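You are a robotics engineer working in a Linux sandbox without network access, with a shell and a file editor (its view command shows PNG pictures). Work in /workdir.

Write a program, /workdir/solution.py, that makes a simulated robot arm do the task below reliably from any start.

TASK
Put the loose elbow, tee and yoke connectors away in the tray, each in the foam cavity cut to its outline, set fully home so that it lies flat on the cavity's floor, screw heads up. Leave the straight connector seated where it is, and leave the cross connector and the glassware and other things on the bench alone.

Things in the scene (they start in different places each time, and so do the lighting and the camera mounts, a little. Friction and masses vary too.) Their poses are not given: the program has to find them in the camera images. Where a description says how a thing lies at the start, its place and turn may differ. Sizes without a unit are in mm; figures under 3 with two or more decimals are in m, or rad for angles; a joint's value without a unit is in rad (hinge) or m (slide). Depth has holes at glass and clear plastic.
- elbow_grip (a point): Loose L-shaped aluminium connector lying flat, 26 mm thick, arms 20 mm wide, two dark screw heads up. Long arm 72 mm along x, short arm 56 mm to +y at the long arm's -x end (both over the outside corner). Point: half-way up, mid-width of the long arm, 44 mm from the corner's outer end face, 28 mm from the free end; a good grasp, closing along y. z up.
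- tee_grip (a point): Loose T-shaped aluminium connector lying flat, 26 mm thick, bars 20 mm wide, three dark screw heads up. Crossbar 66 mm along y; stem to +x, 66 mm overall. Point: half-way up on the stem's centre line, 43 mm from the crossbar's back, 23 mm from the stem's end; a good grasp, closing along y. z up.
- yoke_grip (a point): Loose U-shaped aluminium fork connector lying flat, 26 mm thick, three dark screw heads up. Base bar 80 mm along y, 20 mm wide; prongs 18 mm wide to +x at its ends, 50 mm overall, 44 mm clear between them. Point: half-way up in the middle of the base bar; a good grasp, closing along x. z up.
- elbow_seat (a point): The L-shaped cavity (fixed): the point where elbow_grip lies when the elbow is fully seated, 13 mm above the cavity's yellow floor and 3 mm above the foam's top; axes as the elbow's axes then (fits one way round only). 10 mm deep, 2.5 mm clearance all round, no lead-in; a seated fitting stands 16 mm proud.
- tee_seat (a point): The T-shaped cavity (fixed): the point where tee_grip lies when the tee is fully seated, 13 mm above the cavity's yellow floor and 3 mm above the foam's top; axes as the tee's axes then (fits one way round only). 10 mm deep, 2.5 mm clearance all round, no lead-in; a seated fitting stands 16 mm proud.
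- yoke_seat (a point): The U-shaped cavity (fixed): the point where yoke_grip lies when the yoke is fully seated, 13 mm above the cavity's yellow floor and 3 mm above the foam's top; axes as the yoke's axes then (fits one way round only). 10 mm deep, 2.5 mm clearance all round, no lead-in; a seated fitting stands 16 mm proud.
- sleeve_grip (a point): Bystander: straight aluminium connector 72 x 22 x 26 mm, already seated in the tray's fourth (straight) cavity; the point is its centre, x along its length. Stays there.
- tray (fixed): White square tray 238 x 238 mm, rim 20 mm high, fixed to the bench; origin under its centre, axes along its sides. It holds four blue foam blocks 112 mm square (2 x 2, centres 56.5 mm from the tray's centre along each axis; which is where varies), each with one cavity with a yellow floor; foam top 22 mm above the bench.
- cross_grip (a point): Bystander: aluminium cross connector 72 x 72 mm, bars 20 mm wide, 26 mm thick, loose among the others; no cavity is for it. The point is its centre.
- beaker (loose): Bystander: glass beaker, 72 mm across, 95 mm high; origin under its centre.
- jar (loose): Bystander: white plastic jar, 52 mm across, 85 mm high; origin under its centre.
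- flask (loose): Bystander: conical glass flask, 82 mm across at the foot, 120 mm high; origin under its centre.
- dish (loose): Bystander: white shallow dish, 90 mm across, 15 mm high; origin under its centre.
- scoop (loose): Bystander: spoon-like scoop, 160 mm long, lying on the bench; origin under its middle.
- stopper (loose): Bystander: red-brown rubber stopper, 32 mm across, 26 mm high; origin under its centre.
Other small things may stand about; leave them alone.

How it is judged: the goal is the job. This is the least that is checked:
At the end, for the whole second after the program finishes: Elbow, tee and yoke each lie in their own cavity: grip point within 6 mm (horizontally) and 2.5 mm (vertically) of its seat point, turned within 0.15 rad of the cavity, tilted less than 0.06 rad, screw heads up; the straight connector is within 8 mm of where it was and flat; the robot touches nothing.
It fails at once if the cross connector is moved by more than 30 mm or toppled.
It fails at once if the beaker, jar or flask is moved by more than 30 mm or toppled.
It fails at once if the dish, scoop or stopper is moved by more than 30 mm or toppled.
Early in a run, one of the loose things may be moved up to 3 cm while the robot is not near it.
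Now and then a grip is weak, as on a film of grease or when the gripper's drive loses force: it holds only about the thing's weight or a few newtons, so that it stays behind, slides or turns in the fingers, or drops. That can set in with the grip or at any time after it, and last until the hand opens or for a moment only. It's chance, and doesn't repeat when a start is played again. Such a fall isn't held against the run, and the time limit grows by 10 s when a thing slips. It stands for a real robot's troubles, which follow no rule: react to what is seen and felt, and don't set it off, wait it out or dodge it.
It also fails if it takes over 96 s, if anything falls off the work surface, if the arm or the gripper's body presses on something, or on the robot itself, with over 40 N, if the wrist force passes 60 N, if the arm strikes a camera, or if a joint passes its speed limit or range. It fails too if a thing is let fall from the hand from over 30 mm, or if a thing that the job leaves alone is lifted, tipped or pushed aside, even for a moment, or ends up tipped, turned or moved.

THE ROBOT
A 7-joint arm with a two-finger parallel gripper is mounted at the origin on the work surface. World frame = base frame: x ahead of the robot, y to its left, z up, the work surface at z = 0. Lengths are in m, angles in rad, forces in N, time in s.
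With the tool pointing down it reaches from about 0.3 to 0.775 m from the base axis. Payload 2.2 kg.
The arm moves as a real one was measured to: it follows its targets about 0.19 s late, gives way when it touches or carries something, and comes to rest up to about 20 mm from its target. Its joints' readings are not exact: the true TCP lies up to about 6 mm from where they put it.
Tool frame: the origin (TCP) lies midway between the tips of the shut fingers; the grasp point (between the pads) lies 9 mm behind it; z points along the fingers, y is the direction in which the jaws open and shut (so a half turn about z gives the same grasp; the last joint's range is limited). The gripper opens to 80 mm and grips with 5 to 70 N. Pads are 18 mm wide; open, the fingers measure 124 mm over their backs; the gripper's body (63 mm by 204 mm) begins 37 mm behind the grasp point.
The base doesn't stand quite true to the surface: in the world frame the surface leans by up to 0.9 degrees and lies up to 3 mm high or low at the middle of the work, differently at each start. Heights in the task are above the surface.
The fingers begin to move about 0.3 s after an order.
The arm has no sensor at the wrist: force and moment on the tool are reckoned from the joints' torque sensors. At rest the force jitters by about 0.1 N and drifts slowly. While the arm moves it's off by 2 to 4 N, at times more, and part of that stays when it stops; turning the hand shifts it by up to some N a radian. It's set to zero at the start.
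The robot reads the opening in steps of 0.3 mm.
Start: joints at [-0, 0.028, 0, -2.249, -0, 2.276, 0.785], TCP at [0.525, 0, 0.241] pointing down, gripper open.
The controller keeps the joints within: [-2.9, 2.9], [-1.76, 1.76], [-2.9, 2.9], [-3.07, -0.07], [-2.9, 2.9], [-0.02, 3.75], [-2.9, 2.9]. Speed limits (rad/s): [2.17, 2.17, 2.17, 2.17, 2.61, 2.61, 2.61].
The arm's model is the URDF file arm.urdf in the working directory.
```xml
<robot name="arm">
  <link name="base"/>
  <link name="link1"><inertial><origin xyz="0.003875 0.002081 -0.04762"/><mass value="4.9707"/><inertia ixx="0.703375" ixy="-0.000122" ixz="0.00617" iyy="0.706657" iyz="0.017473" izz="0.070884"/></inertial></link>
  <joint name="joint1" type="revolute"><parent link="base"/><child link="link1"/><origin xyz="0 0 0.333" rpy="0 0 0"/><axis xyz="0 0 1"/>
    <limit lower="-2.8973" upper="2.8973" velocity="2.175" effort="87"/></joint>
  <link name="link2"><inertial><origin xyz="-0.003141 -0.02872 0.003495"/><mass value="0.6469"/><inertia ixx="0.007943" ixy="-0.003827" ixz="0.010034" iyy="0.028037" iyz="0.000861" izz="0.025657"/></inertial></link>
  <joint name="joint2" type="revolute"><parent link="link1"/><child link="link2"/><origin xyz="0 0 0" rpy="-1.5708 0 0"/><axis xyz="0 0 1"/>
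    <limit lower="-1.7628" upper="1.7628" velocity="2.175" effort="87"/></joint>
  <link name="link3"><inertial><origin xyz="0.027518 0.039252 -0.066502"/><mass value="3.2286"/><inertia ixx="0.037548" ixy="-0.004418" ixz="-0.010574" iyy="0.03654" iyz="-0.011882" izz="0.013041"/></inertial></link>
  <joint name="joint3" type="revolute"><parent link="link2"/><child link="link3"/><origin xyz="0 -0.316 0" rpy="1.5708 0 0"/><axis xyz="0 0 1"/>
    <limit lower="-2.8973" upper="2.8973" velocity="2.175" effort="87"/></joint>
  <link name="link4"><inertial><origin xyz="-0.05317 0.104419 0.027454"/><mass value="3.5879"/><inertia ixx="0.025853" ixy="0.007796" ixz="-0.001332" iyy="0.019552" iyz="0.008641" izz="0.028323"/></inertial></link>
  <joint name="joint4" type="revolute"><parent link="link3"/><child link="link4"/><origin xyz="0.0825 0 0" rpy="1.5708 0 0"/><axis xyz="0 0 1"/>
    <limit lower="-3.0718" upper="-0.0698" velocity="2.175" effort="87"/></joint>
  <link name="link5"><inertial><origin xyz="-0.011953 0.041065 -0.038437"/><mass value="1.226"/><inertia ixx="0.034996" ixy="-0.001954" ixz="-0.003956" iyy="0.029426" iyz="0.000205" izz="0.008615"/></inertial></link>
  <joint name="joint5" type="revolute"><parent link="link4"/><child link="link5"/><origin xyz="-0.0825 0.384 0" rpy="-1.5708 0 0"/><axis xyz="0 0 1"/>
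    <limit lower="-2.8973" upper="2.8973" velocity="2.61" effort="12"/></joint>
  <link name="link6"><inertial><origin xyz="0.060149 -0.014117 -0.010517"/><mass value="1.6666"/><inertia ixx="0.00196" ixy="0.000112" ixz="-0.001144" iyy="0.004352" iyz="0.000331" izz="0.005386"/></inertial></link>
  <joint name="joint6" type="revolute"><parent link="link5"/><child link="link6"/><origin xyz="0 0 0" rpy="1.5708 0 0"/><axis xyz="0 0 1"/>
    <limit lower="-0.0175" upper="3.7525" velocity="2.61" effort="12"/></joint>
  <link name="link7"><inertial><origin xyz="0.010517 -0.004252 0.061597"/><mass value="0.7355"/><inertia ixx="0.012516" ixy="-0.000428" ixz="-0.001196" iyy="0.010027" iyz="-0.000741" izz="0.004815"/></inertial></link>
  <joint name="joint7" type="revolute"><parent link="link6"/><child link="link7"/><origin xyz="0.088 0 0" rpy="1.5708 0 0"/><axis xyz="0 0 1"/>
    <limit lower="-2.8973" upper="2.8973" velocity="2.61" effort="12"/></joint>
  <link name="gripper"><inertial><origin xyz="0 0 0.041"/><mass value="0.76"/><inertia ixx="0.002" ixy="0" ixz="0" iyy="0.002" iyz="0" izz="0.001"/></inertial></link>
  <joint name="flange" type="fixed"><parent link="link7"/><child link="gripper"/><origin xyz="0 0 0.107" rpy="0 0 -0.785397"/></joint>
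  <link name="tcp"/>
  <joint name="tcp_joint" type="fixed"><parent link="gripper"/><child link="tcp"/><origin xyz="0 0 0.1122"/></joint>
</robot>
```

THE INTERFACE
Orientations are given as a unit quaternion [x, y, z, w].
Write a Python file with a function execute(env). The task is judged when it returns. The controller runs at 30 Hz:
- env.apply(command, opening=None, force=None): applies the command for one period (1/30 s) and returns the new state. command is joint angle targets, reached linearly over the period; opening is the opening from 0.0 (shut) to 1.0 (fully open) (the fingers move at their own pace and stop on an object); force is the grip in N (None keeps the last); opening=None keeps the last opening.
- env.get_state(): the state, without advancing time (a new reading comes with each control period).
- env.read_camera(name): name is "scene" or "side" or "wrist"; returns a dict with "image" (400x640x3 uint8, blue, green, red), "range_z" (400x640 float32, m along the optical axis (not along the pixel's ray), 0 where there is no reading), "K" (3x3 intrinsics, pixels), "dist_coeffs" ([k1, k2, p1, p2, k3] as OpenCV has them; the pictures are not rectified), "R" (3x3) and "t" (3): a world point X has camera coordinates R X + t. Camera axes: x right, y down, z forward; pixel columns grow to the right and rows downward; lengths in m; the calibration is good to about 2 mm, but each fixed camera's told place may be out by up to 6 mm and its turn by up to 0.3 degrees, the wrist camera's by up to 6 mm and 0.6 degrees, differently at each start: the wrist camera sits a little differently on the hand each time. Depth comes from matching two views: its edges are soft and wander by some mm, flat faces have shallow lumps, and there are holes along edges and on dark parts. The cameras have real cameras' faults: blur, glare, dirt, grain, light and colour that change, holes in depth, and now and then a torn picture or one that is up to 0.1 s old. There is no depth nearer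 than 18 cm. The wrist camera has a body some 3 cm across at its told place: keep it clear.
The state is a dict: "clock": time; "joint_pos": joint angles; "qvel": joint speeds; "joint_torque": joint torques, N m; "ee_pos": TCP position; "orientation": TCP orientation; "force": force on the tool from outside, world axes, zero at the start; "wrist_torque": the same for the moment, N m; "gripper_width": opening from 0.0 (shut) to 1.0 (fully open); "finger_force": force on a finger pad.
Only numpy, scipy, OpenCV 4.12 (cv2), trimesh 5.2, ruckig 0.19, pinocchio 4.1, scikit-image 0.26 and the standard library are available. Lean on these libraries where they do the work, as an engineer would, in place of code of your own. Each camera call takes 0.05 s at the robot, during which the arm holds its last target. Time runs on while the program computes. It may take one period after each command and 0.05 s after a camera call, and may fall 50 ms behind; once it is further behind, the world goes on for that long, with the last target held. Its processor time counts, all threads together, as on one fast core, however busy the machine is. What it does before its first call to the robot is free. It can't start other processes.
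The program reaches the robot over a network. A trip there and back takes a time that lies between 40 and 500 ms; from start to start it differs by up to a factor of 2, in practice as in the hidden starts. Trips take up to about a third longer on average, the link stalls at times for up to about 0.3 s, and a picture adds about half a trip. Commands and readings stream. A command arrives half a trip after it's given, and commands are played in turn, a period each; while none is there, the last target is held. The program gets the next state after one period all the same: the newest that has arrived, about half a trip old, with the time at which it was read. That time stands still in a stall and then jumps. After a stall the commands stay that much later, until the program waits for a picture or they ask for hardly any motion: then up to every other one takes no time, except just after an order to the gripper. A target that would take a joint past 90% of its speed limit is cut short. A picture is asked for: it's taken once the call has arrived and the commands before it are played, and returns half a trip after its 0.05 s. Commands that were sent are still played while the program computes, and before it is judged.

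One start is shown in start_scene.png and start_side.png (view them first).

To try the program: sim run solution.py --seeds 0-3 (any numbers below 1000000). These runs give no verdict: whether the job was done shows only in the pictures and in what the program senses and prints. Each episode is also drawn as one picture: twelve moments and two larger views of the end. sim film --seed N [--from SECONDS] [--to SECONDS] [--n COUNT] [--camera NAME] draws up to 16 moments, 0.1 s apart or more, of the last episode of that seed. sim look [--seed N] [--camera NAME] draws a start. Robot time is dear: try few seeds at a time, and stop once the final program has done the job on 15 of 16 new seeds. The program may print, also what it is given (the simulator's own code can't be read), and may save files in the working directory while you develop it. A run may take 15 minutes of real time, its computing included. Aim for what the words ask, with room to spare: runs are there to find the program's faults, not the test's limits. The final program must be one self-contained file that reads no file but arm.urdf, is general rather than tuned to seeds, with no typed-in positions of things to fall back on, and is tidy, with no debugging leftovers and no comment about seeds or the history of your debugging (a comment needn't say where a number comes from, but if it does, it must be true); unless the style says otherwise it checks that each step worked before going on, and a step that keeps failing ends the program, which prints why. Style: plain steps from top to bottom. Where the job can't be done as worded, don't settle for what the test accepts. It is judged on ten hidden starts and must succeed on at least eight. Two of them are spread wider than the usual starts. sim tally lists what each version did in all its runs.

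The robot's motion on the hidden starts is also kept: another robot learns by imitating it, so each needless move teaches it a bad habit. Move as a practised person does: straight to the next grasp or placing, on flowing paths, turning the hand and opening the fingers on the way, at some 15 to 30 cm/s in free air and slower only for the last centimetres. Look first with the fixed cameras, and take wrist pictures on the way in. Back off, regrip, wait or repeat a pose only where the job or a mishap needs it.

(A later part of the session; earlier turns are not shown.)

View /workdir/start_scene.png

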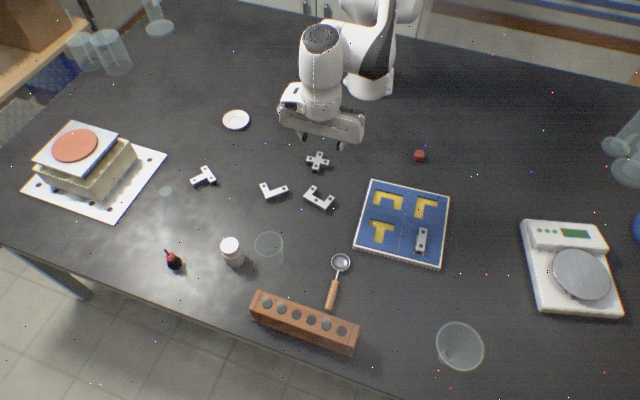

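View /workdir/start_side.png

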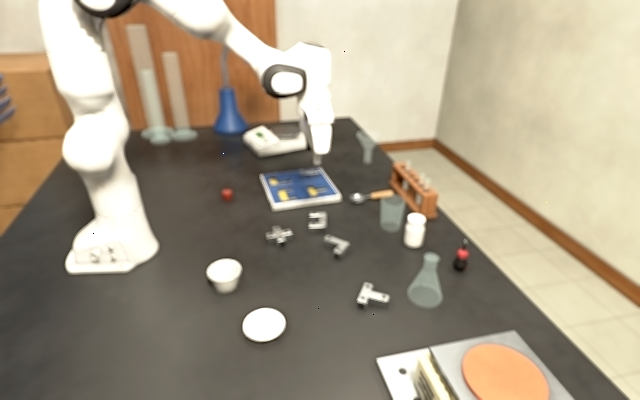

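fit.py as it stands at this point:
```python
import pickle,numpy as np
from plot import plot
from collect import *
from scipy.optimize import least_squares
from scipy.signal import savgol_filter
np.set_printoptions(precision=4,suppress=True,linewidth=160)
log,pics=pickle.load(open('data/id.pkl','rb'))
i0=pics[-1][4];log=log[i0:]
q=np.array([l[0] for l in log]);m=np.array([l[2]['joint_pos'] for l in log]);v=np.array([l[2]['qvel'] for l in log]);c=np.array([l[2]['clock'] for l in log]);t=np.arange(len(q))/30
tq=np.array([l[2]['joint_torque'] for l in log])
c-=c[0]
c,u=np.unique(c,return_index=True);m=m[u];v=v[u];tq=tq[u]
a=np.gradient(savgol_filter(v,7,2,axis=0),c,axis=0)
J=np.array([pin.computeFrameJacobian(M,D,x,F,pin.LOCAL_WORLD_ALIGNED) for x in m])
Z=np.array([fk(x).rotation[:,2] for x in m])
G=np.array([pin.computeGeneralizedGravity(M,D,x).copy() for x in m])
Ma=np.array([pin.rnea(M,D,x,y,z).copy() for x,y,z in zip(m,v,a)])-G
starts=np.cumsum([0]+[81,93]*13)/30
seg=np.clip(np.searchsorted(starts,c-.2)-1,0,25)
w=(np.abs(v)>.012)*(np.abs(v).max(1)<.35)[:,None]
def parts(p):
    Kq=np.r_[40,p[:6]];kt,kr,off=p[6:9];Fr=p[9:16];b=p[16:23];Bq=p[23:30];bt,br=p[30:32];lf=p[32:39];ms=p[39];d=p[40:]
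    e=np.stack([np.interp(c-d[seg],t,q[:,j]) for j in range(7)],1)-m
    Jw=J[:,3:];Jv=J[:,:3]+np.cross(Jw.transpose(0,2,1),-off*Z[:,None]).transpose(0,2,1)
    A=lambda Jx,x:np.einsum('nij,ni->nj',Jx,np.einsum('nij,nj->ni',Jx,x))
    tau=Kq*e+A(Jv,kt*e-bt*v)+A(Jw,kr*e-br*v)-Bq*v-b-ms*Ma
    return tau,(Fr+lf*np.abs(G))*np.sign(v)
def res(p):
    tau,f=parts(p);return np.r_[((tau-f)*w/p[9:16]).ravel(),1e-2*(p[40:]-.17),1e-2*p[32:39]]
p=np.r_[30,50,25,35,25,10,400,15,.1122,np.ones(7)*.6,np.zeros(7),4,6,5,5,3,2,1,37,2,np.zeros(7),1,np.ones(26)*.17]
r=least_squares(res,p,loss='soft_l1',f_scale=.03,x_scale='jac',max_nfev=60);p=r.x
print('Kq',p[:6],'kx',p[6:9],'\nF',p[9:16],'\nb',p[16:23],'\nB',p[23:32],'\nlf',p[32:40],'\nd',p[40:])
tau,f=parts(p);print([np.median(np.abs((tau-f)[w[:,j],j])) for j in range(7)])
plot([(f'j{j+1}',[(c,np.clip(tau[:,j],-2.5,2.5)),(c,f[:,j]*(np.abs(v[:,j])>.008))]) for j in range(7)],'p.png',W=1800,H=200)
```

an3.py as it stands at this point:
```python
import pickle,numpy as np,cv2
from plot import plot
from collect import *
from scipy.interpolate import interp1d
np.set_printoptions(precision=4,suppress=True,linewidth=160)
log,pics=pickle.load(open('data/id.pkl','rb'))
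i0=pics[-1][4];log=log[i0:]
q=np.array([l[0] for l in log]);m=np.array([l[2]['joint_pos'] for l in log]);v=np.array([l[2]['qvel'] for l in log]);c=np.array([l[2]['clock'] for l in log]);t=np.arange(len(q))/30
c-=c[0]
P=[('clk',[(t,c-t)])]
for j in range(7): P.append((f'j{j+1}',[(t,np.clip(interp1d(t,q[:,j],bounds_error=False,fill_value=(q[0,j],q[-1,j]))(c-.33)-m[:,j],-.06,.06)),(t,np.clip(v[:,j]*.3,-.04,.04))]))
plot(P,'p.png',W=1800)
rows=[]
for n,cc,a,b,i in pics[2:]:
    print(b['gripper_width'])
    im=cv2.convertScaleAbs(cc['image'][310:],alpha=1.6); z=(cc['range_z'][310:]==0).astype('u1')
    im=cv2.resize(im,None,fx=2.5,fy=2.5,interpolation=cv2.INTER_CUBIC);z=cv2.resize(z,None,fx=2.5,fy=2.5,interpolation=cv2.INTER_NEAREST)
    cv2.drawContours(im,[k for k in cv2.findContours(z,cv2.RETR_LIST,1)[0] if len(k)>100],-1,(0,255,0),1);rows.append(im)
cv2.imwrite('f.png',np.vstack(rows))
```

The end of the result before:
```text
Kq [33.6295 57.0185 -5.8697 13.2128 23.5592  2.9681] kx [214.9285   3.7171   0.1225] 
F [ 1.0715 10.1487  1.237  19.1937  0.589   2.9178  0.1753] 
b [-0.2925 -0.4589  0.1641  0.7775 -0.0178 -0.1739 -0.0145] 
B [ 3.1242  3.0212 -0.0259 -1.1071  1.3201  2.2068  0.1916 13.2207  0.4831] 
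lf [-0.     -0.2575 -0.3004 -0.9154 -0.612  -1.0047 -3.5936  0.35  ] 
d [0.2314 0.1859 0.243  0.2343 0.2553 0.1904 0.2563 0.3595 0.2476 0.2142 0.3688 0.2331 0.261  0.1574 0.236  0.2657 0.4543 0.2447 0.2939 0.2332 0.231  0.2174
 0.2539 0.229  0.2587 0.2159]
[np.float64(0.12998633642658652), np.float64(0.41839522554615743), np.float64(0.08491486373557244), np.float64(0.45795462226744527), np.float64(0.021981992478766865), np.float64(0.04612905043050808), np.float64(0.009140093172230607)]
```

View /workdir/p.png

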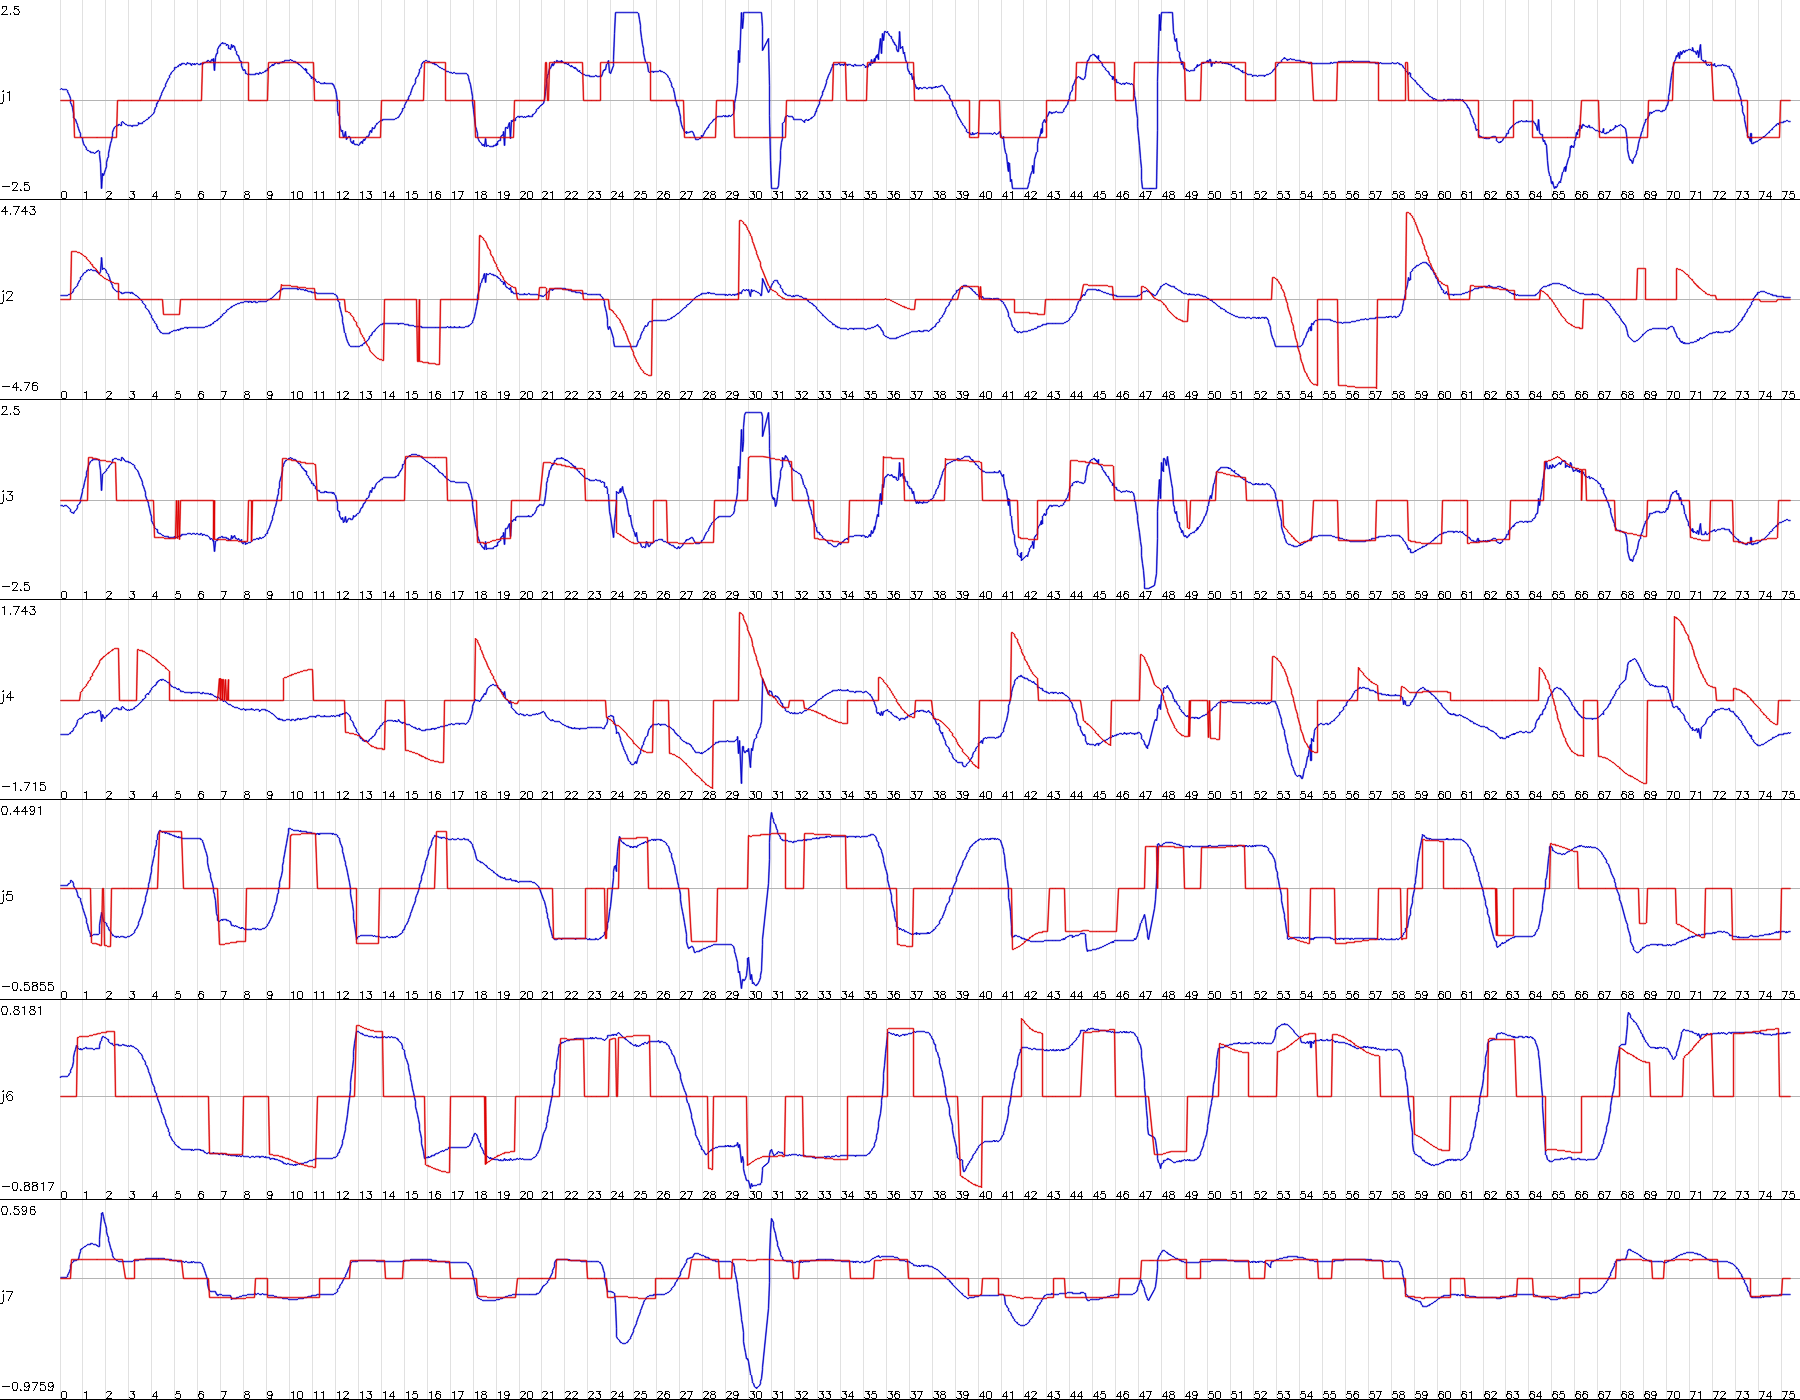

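```bash
cd /workdir; cat >> fit.py <<'E'
E
python - <<'E'
s=open('/workdir/fit.py').read()
a=s.index('def res(p)');b=s.index("print('Kq'")
s=s[:a]+'''import sys
w=(np.abs(v)>.008)*(np.abs(v).max(1)<.25)[:,None]
p0=np.r_[30,50,25,35,25,10,750,15,.1122,np.ones(7)*.6,np.zeros(7),4,6,5,5,3,2,1,37,2,np.zeros(7),1,np.ones(26)*.17]
for free in (np.r_[6:8,9:23,40:66],np.r_[0:23,40:66],np.r_[6:32,40:66]):
    def full(x):
        p=p0.copy();p[free]=x;return p
    def res(x):
        p=full(x);tau,f=parts(p);return np.r_[((tau-f)*w/p[9:16]).ravel(),1e-2*(p[40:]-.17)]
    r=least_squares(res,p0[free],loss='soft_l1',f_scale=.03,x_scale='jac',max_nfev=60);p=full(r.x)
    print(r.cost,'Kq',p[:6],'kx',p[6:9],'\\nF',p[9:16],'\\nb',p[16:23],'\\nB',p[23:32],'\\nd',p[40:])
'''+s[s.index("tau,f=parts(p);print"):]
open('/workdir/fit.py','w').write(s)
E
python fit.py
```

View /workdir/p.png

```text
16.633597568360315 Kq [30. 50. 25. 35. 25. 10.] kx [335.2142  12.2936   0.1122] 
F [1.0648 1.1026 0.893  0.9419 0.8418 0.733  0.5117] 
b [-0.3293 -1.3772  0.0466  0.8844 -0.0436 -0.1199 -0.0334] 
B [ 4.  6.  5.  5.  3.  2.  1. 37.  2.] 
d [0.2135 0.1943 0.2077 0.2388 0.2226 0.1967 0.2263 0.3404 0.2159 0.2279 0.2173 0.2176 0.2131 0.1997 0.213  0.2726 0.4295 0.2161 0.2769 0.1958 0.2077 0.2241
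 0.2053 0.2397 0.242  0.2008]
14.964765289541372 Kq [48.7333 67.1911 29.8638 33.7715 31.138   9.2432] kx [405.977   13.6236   0.1152] 
F [1.2039 1.6431 1.1552 1.1614 0.811  0.8901 0.5049] 
b [-0.3695 -1.8066  0.0598  1.0671 -0.0266 -0.1587 -0.035 ] 
B [ 4.  6.  5.  5.  3.  2.  1. 37.  2.] 
d [0.219  0.2134 0.2175 0.2552 0.2374 0.2163 0.2417 0.3617 0.2277 0.2434 0.4037 0.2383 0.2264 0.2172 0.2144 0.29   0.438  0.2348 0.2819 0.2108 0.2218 0.2402
 0.2193 0.2499 0.2446 0.2194]
15.347028733916643 Kq [30. 50. 25. 35. 25. 10.] kx [350.0864  12.6853   0.1143] 
F [1.1457 1.1822 0.9556 0.9319 0.822  0.7081 0.5156] 
b [-0.3469 -1.4541  0.0497  0.9225 -0.0368 -0.113  -0.0363] 
B [ 0.6395  4.3399  1.4305  5.072   3.6859  2.8686  1.1162 40.5769  1.8582] 
d [0.2168 0.203  0.2166 0.2452 0.2357 0.2045 0.2292 0.3452 0.2234 0.2403 0.4034 0.2282 0.2214 0.2022 0.2143 0.2803 0.4302 0.2182 0.2792 0.2014 0.2102 0.2282
 0.2159 0.2444 0.2446 0.2039]
[np.float64(0.1262394727101872), np.float64(0.11141226833812179), np.float64(0.07463547861687148), np.float64(0.04536293026402016), np.float64(0.04230382667889748), np.float64(0.02204263623811742), np.float64(0.020247824317412677)]
```

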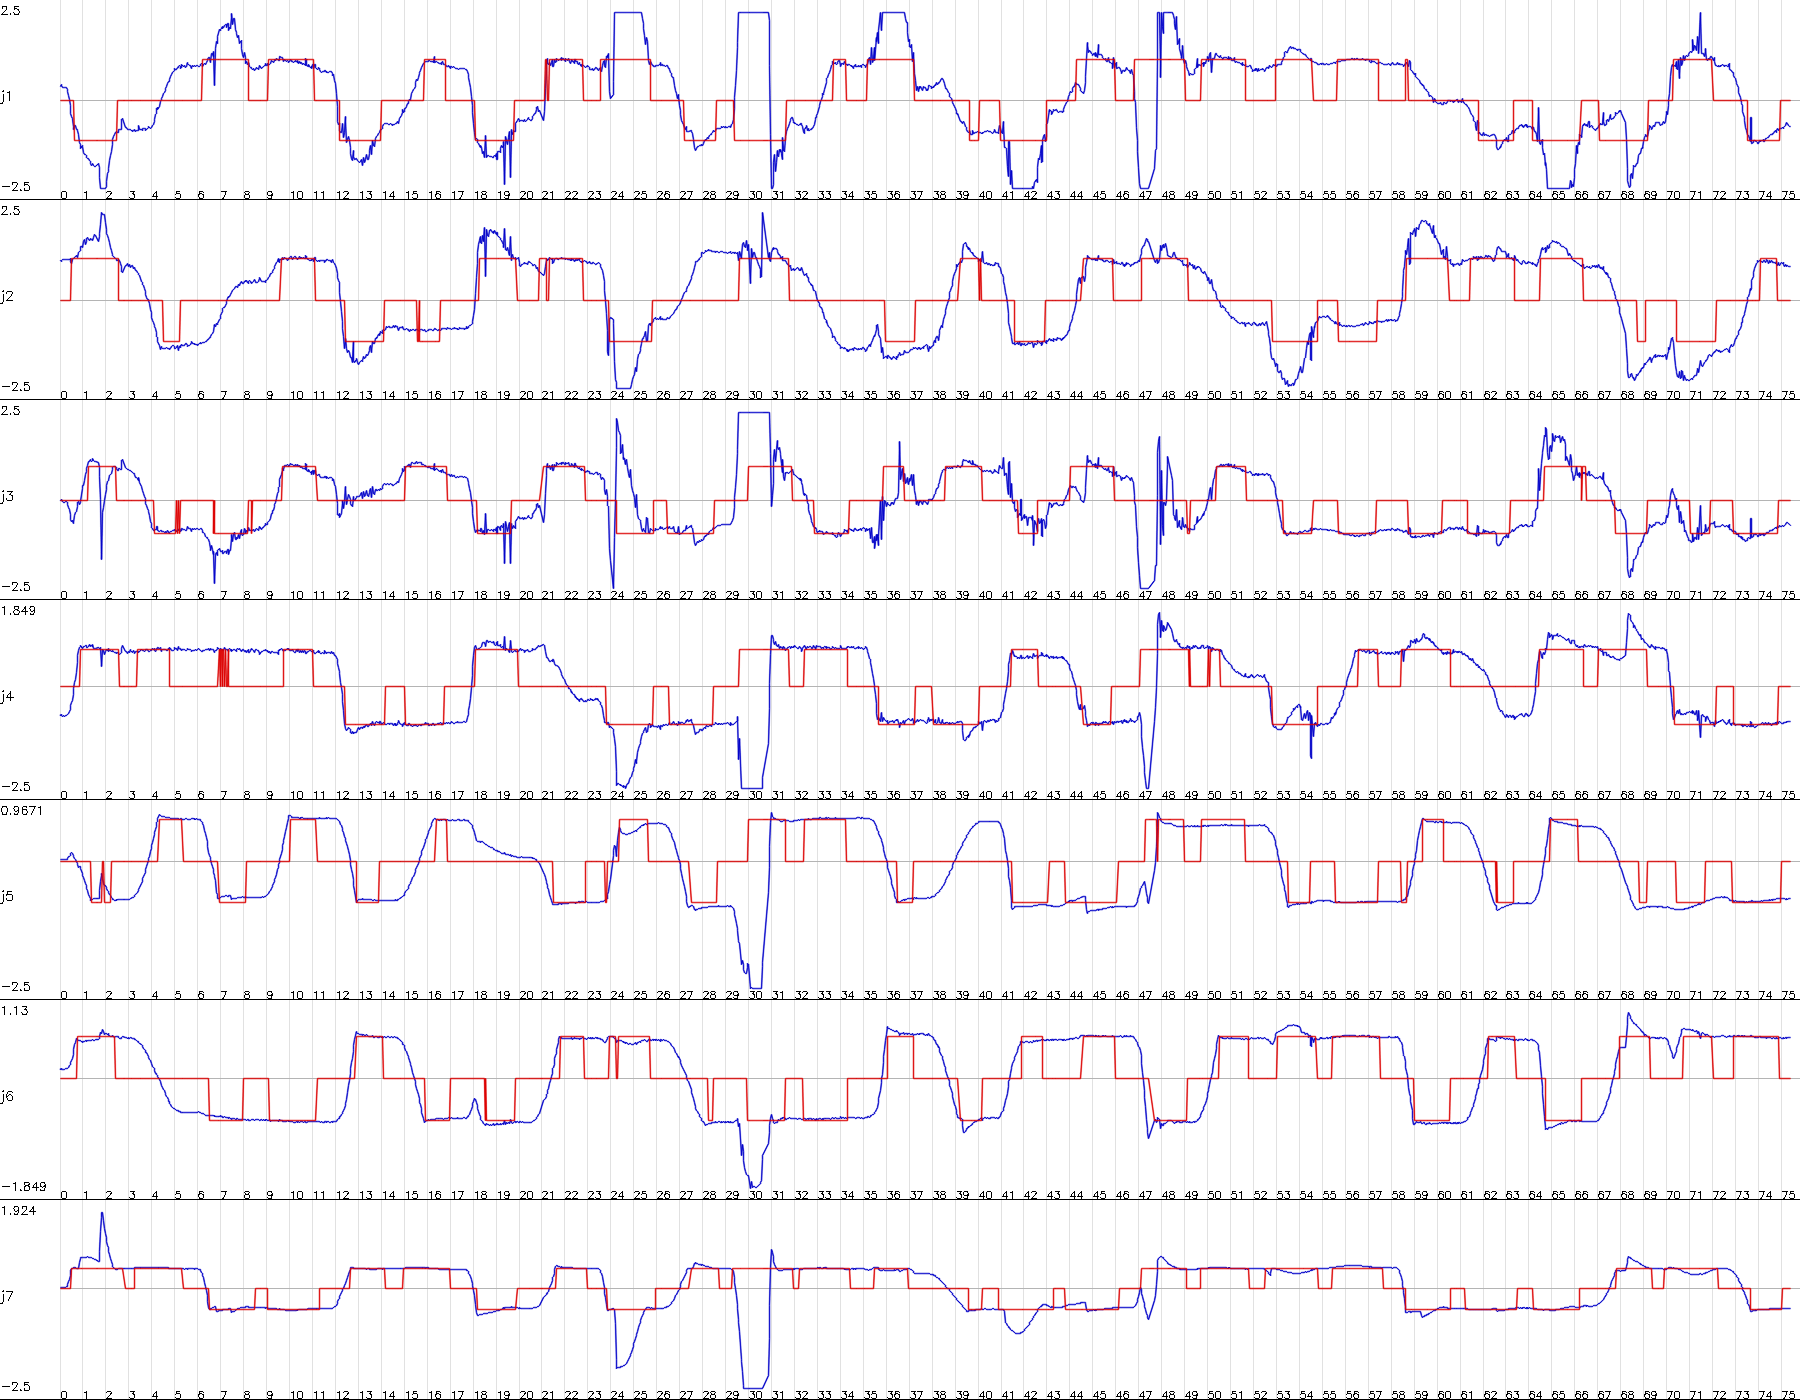

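```bash
cd /workdir; python - <<'E'
s=open('/workdir/fit.py').read()
s=s.replace("750,15,.1122","400,15,.1122").replace("(np.r_[6:8,9:23,40:66],np.r_[0:23,40:66],np.r_[6:32,40:66])","(np.r_[9:23,33,35,40:66],np.r_[9:30,33,35,40:66])").replace("/p[9:16]","/np.array([1.1,1.2,1,1,.8,.7,.5])").replace("'\\nd',p[40:]","p[32:39]")
s=s.replace("w=(np.abs(v)>.008)*(np.abs(v).max(1)<.25)[:,None]","w=(np.abs(v)>.008)*(np.abs(v).max(1)<.15)[:,None]")
s+='''
for j in range(7):
    print(j+1,[ (lo,np.round(np.median((tau[:,j]*np.sign(v[:,j]))[k]),2),np.round(np.std((tau-f)[k,j]),2)) for lo,hi in ((.004,.008),(.008,.016),(.016,.03),(.03,.06),(.06,.15)) for k in [(np.abs(v[:,j])>lo)&(np.abs(v[:,j])<hi)&(np.abs(v).max(1)<.15)]])
print(G.min(0),G.max(0))
'''
open('/workdir/fit2.py','w').write(s)
E
python fit2.py | sed 's/np.float64//g'
cat > an4.py <<'E'
import pickle,glob,numpy as np
np.set_printoptions(precision=4,suppress=True,linewidth=160)
for f in ['data/id.pkl']+sorted(glob.glob('data/c_*')):
    log,pics=pickle.load(open(f,'rb'));print(f)
    for n,c,a,b,i in pics:
        if n!='wrist':continue
        z=c['range_z']==0
        top=np.array([400-np.argmin(z[::-1,u]) if not z[:,u].all() else 0 for u in range(640)])
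        t=int(np.median(top[(top<360)]))
        out=[]
        for d in (5,15,25):
            r=z[t+d-2:t+d+3].mean(0)>.5; out.append(np.flatnonzero(np.diff(r.astype(int)))+.5)
        print(round(b['gripper_width']*80,1),t,top[[100,200,300,400,500,600]],*out)
E
python an4.py
```

View /workdir/p.png

```text
11.046158574936094 Kq [30. 50. 25. 35. 25. 10.] kx [400.      15.       0.1122] 
F [ 0.9806 -0.5692  0.8255  0.4582  0.8351  0.7265  0.5435] 
b [-0.3166 -1.7428  0.0286  1.0392 -0.021  -0.0873 -0.038 ] 
B [ 4.  6.  5.  5.  3.  2.  1. 37.  2.] [0.     0.0508 0.     0.0242 0.     0.     0.    ]
11.020770941583027 Kq [30. 50. 25. 35. 25. 10.] kx [400.      15.       0.1122] 
F [ 0.9707 -0.5509  0.8498  0.4599  0.8328  0.7242  0.5381] 
b [-0.3151 -1.7425  0.034   1.0398 -0.0205 -0.0871 -0.0381] 
B [ 4.2576  5.7371  4.0794  4.8128  3.0642  2.0714  1.108  37.      2.    ] [0.     0.0504 0.     0.0244 0.     0.     0.    ]
[(0.04998471592843068), (0.04603716859834189), (0.04713047016612415), (0.05456362197669318), (0.02938609389845115), (0.018762120678522676), (0.007078889451612946)]
1 [(0.004, (0.96), (0.26)), (0.008, (0.96), (0.21)), (0.016, (0.99), (0.23)), (0.03, (0.97), (0.51)), (0.06, (0.96), (1.49))]
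2 [(0.004, (1.27), (0.2)), (0.008, (1.28), (0.17)), (0.016, (1.31), (0.19)), (0.03, (1.29), (0.19)), (0.06, (1.15), (0.3))]
3 [(0.004, (0.83), (0.16)), (0.008, (0.85), (0.21)), (0.016, (0.85), (0.23)), (0.03, (0.85), (0.38)), (0.06, (0.54), (0.15))]
4 [(0.004, (0.97), (0.08)), (0.008, (0.96), (0.17)), (0.016, (0.96), (0.21)), (0.03, (0.96), (0.28)), (0.06, (0.97), (0.34))]
5 [(0.004, (0.82), (0.08)), (0.008, (0.83), (0.07)), (0.016, (0.82), (0.07)), (0.03, (0.83), (0.07)), (0.06, (0.82), (0.08))]
6 [(0.004, (0.71), (0.05)), (0.008, (0.73), (0.06)), (0.016, (0.72), (0.06)), (0.03, (0.72), (0.06)), (0.06, (0.72), (0.01))]
7 [(0.004, (0.54), (0.07)), (0.008, (0.54), (0.01)), (0.016, (0.54), (0.04)), (0.03, (0.54), (0.06)), (0.06, (0.54), (0.06))]
[ -0.     -45.9621  -0.5377  19.059    0.3709   2.0307  -0.0043] [  0.     -20.9209   2.0081  22.7658   0.6301   2.582    0.0086]
data/id.pkl
79.9 312 [311 311 400 400 313 313] [  7.5 253.5 425.5] [253.5 423.5] [252.5 424.5]
59.9 312 [311 311 400 314 312 312] [ 52.5 296.5 382.5 621.5] [ 42.5 295.5 381.5 630.5] [ 32.5 295.5 380.5]
44.0 312 [312 311 312 313 312 334] [ 88.5 330.5 347.5 585.5] [ 79.5 330.5 345.5 593.5] [ 70.5 330.5 343.5 601.5]
32.0 312 [336 311 311 312 312 361] [115.5 559.5] [107.5 566.5] [ 98.5 573.5]
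20.0 312 [361 312 312 312 312 381] [142.5 533.5] [134.5 539.5] [127.5 545.5]
0.5 312 [392 312 312 311 336 397] [186.5 489.5 636.5] [179.5 494.5] [173.5 500.5]
data/c_1799223929132.pkl
79.9 339 [339 339 400 400 339 338] [246.5 419.5] [246.5 419.5] [245.5 361.5 371.5 419.5]
79.9 339 [339 339 400 400 339 338] [246.5 428.5] [246.5 427.5] [245.5 427.5]
40.1 338 [347 338 339 338 337 369] [103.5 334.5 351.5 581.5] [ 94.5 336.5 349.5 588.5] [ 85.5 335.5 349.5 595.5]
24.0 338 [381 338 338 337 337 400] [129.5 545.5] [121.5 550.5] [113.5 557.5 569.5 571.5]
24.0 338 [395 338 338 337 337 400] [150.5 549.5 610.5 611.5] [141.5 556.5 602.5 603.5] [133.5 558.5 572.5 573.5]
data/c_1799223929167.pkl
79.9 345 [345 346 396 373 343 343] [228.5 401.5] [229.5 401.5] [227.5 400.5]
79.9 345 [345 346 397 400 343 343] [228.5 411.5] [229.5 410.5] [227.5 409.5]
40.1 345 [346 345 346 343 343 400] [ 91.5 314.5 334.5 557.5] [ 82.5 315.5 332.5 563.5] [ 73.5 314.5 330.5 570.5]
24.0 345 [370 345 345 343 343 400] [115.5 520.5] [107.5 527.5 631.5] [ 99.5 532.5]
24.0 345 [392 320 345 343 343 400] [134.5 521.5] [126.5 527.5 595.5 596.5] [117.5 532.5 590.5 592.5]
data/c_1799223929227.pkl
79.9 349 [348 347 400 400 350 350] [  5.5 249.5 419.5] [250.5 418.5] [249.5 418.5]
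79.9 349 [348 348 400 400 350 350] [ 13.5 249.5 428.5] [  2.5 250.5 427.5] [250.5 427.5]
40.1 350 [371 348 349 351 350 396] [113.5 334.5 353.5 573.5] [104.5 334.5 351.5 579.5] [ 28.5  29.5  97.5 335.5 350.5 586.5]
24.0 349 [400 348 348 349 349 400] [140.5 537.5] [132.5 542.5] [125.5 548.5]
24.0 349 [400 348 348 349 349 400] [ 35.5  42.5  57.5  58.5 170.5 536.5] [ 27.5  34.5 162.5 542.5] [ 20.5  26.5  42.5  43.5 121.5 122.5 123.5 124.5 125.5 126.5 154.5 548.5]
```

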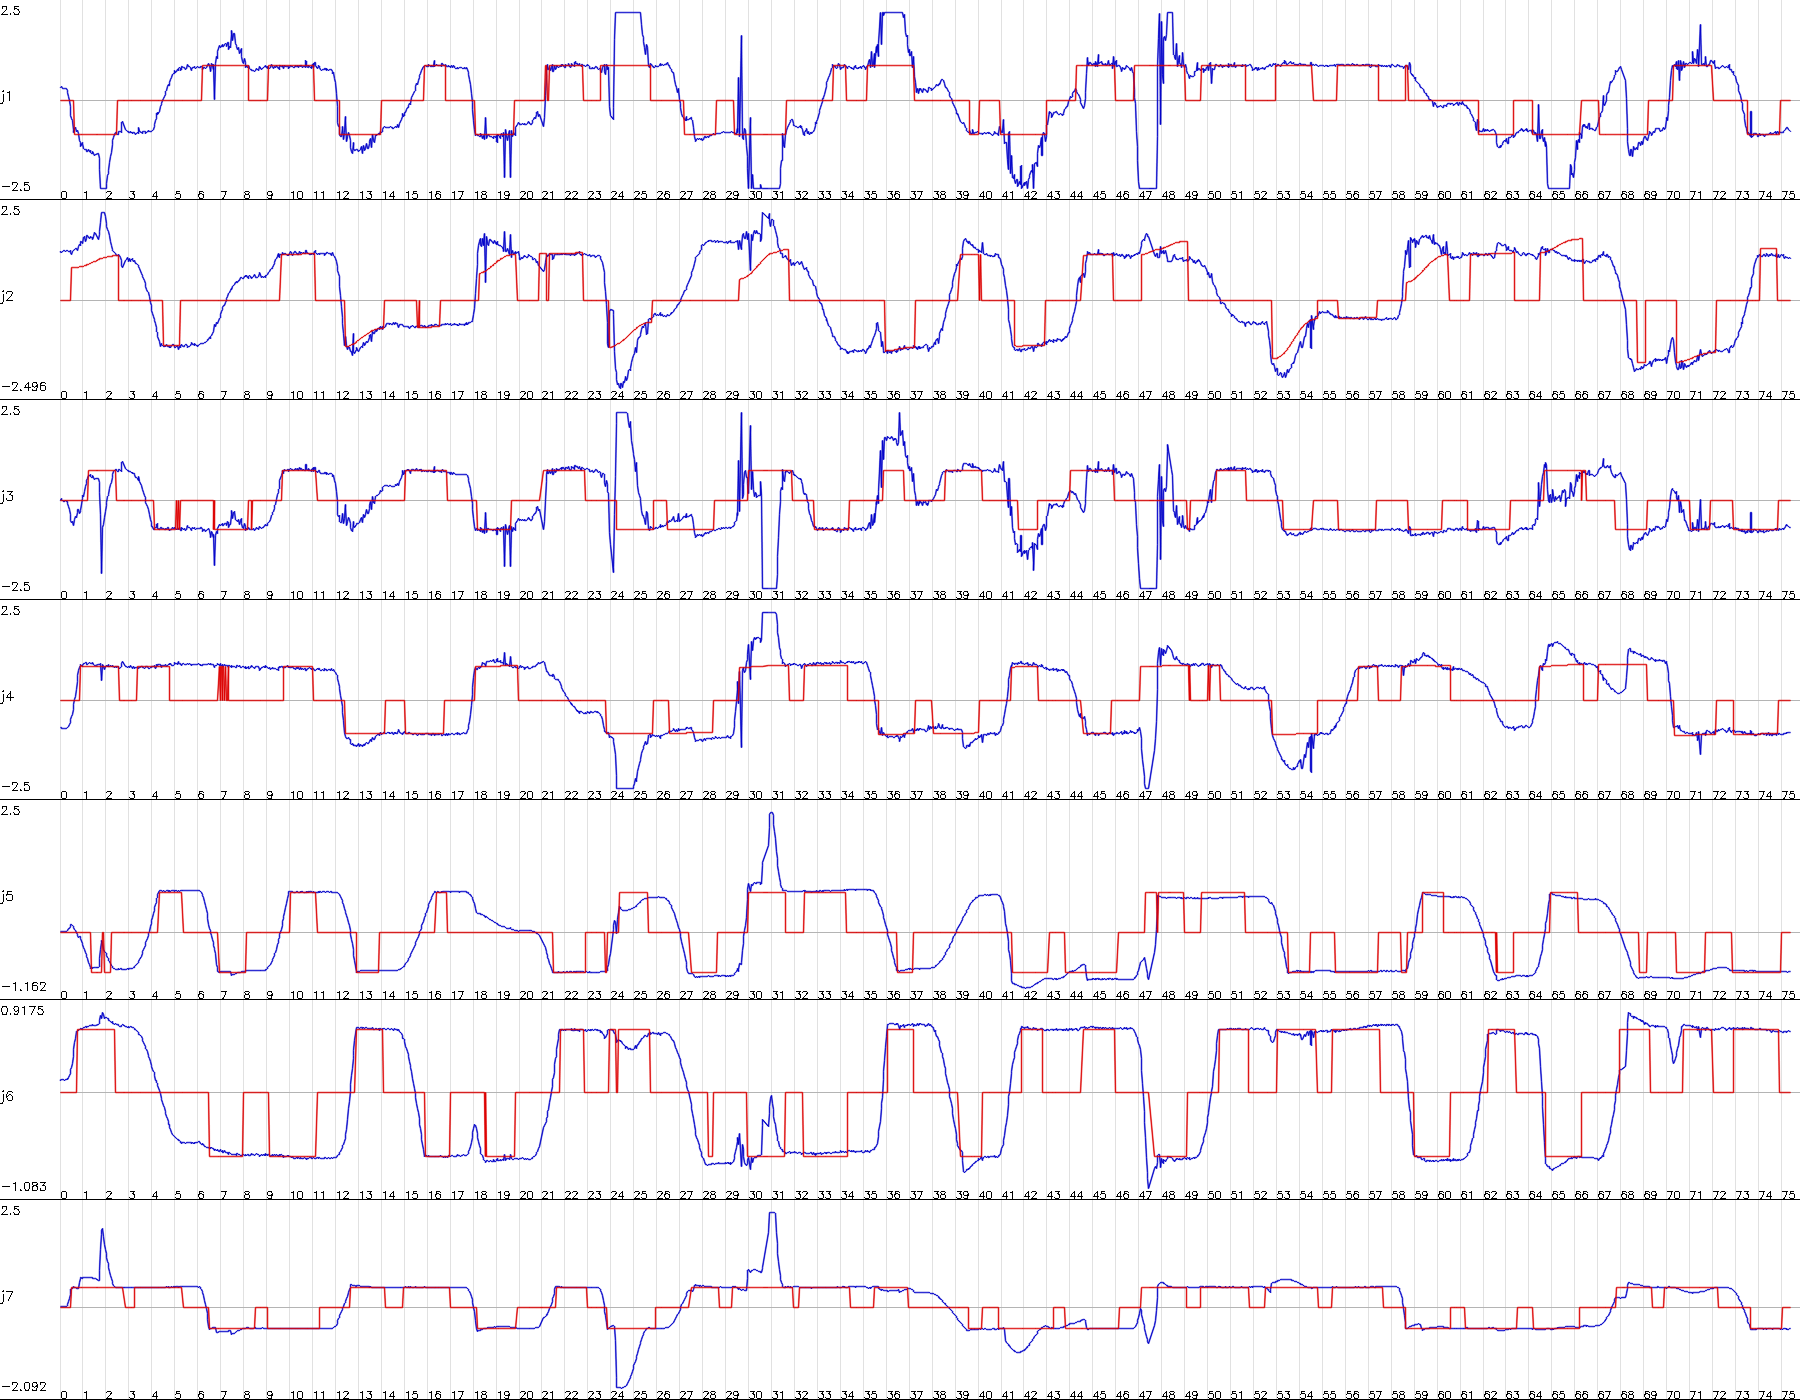

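```bash
cd /workdir; cat > snap.py <<'E'
import numpy as np,pickle,time
def execute(env):
    s=env.get_state();P={}
    P['wrist0']=env.read_camera('wrist')
    env.apply(s['joint_pos'],0.6)
    for n in ('scene','side'):P[n]=env.read_camera(n)
    for i in range(9):env.apply(s['joint_pos'])
    P['wrist']=env.read_camera('wrist');P['s']=env.get_state()
    f='data/s_%.4f.pkl'%P['scene']['t'][0];print(f,P['s']['clock'],P['s']['gripper_width'])
    pickle.dump(P,open(f,'wb'))
E
sim run snap.py --seeds 6-19 | grep -E "seed.*ran|data/" | paste - - | tee snap.txt; awk '{gsub(":","",$2); system("mv "$6" data/s"$2".pkl")}' snap.txt; ls data
python - <<'E'
import pickle,cv2,numpy as np
I=[cv2.resize(pickle.load(open(f'/workdir/data/s{i}.pkl','rb'))['scene']['image'][60:360,110:530],None,fx=1.1,fy=1.1) for i in range(6,20)];I+=[I[0]*0]*2
cv2.imwrite('/workdir/m.png',np.vstack([np.hstack(I[k:k+4]) for k in (0,4,8,12)]))
E
```

View /workdir/m.png

```text
seed 6: ran (2.68 s)	    data/s_0.1157.pkl 1.325 0.598857142857143
seed 7: ran (2.68 s)	    data/s_0.1384.pkl 1.275 0.598857142857143
seed 8: ran (2.87 s)	    data/s_0.1456.pkl 1.5 0.598857142857143
seed 9: ran (2.61 s)	    data/s_0.1359.pkl 1.25 0.598857142857143
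seed 10: ran (2.53 s)	    data/s_0.1362.pkl 1.1917 0.598857142857143
seed 11: ran (2.64 s)	    data/s_0.1454.pkl 1.2833 0.598857142857143
seed 12: ran (2.58 s)	    data/s_0.1782.pkl 1.2167 0.598857142857143
seed 13: ran (2.63 s)	    data/s_0.1144.pkl 1.2667 0.598857142857143
seed 14: ran (2.38 s)	    data/s_0.1407.pkl 1.0333 0.6021118012422361
seed 15: ran (2.79 s)	    data/s_0.1185.pkl 1.4167 0.598857142857143
seed 16: ran (2.5 s)	    data/s_0.1355.pkl 1.1417 0.598857142857143
seed 17: ran (2.48 s)	    data/s_0.1078.pkl 1.125 0.598857142857143
seed 18: ran (2.74 s)	    data/s_0.1410.pkl 1.3667 0.598857142857143
seed 19: ran (2.78 s)	    data/s_0.1279.pkl 1.4083 0.598857142857143
c_1799223929132.pkl
c_1799223929167.pkl
c_1799223929227.pkl
id.pkl
s10.pkl
s11.pkl
s12.pkl
s13.pkl
s14.pkl
s15.pkl
s16.pkl
s17.pkl
s18.pkl
s19.pkl
s6.pkl
s7.pkl
s8.pkl
s9.pkl
```

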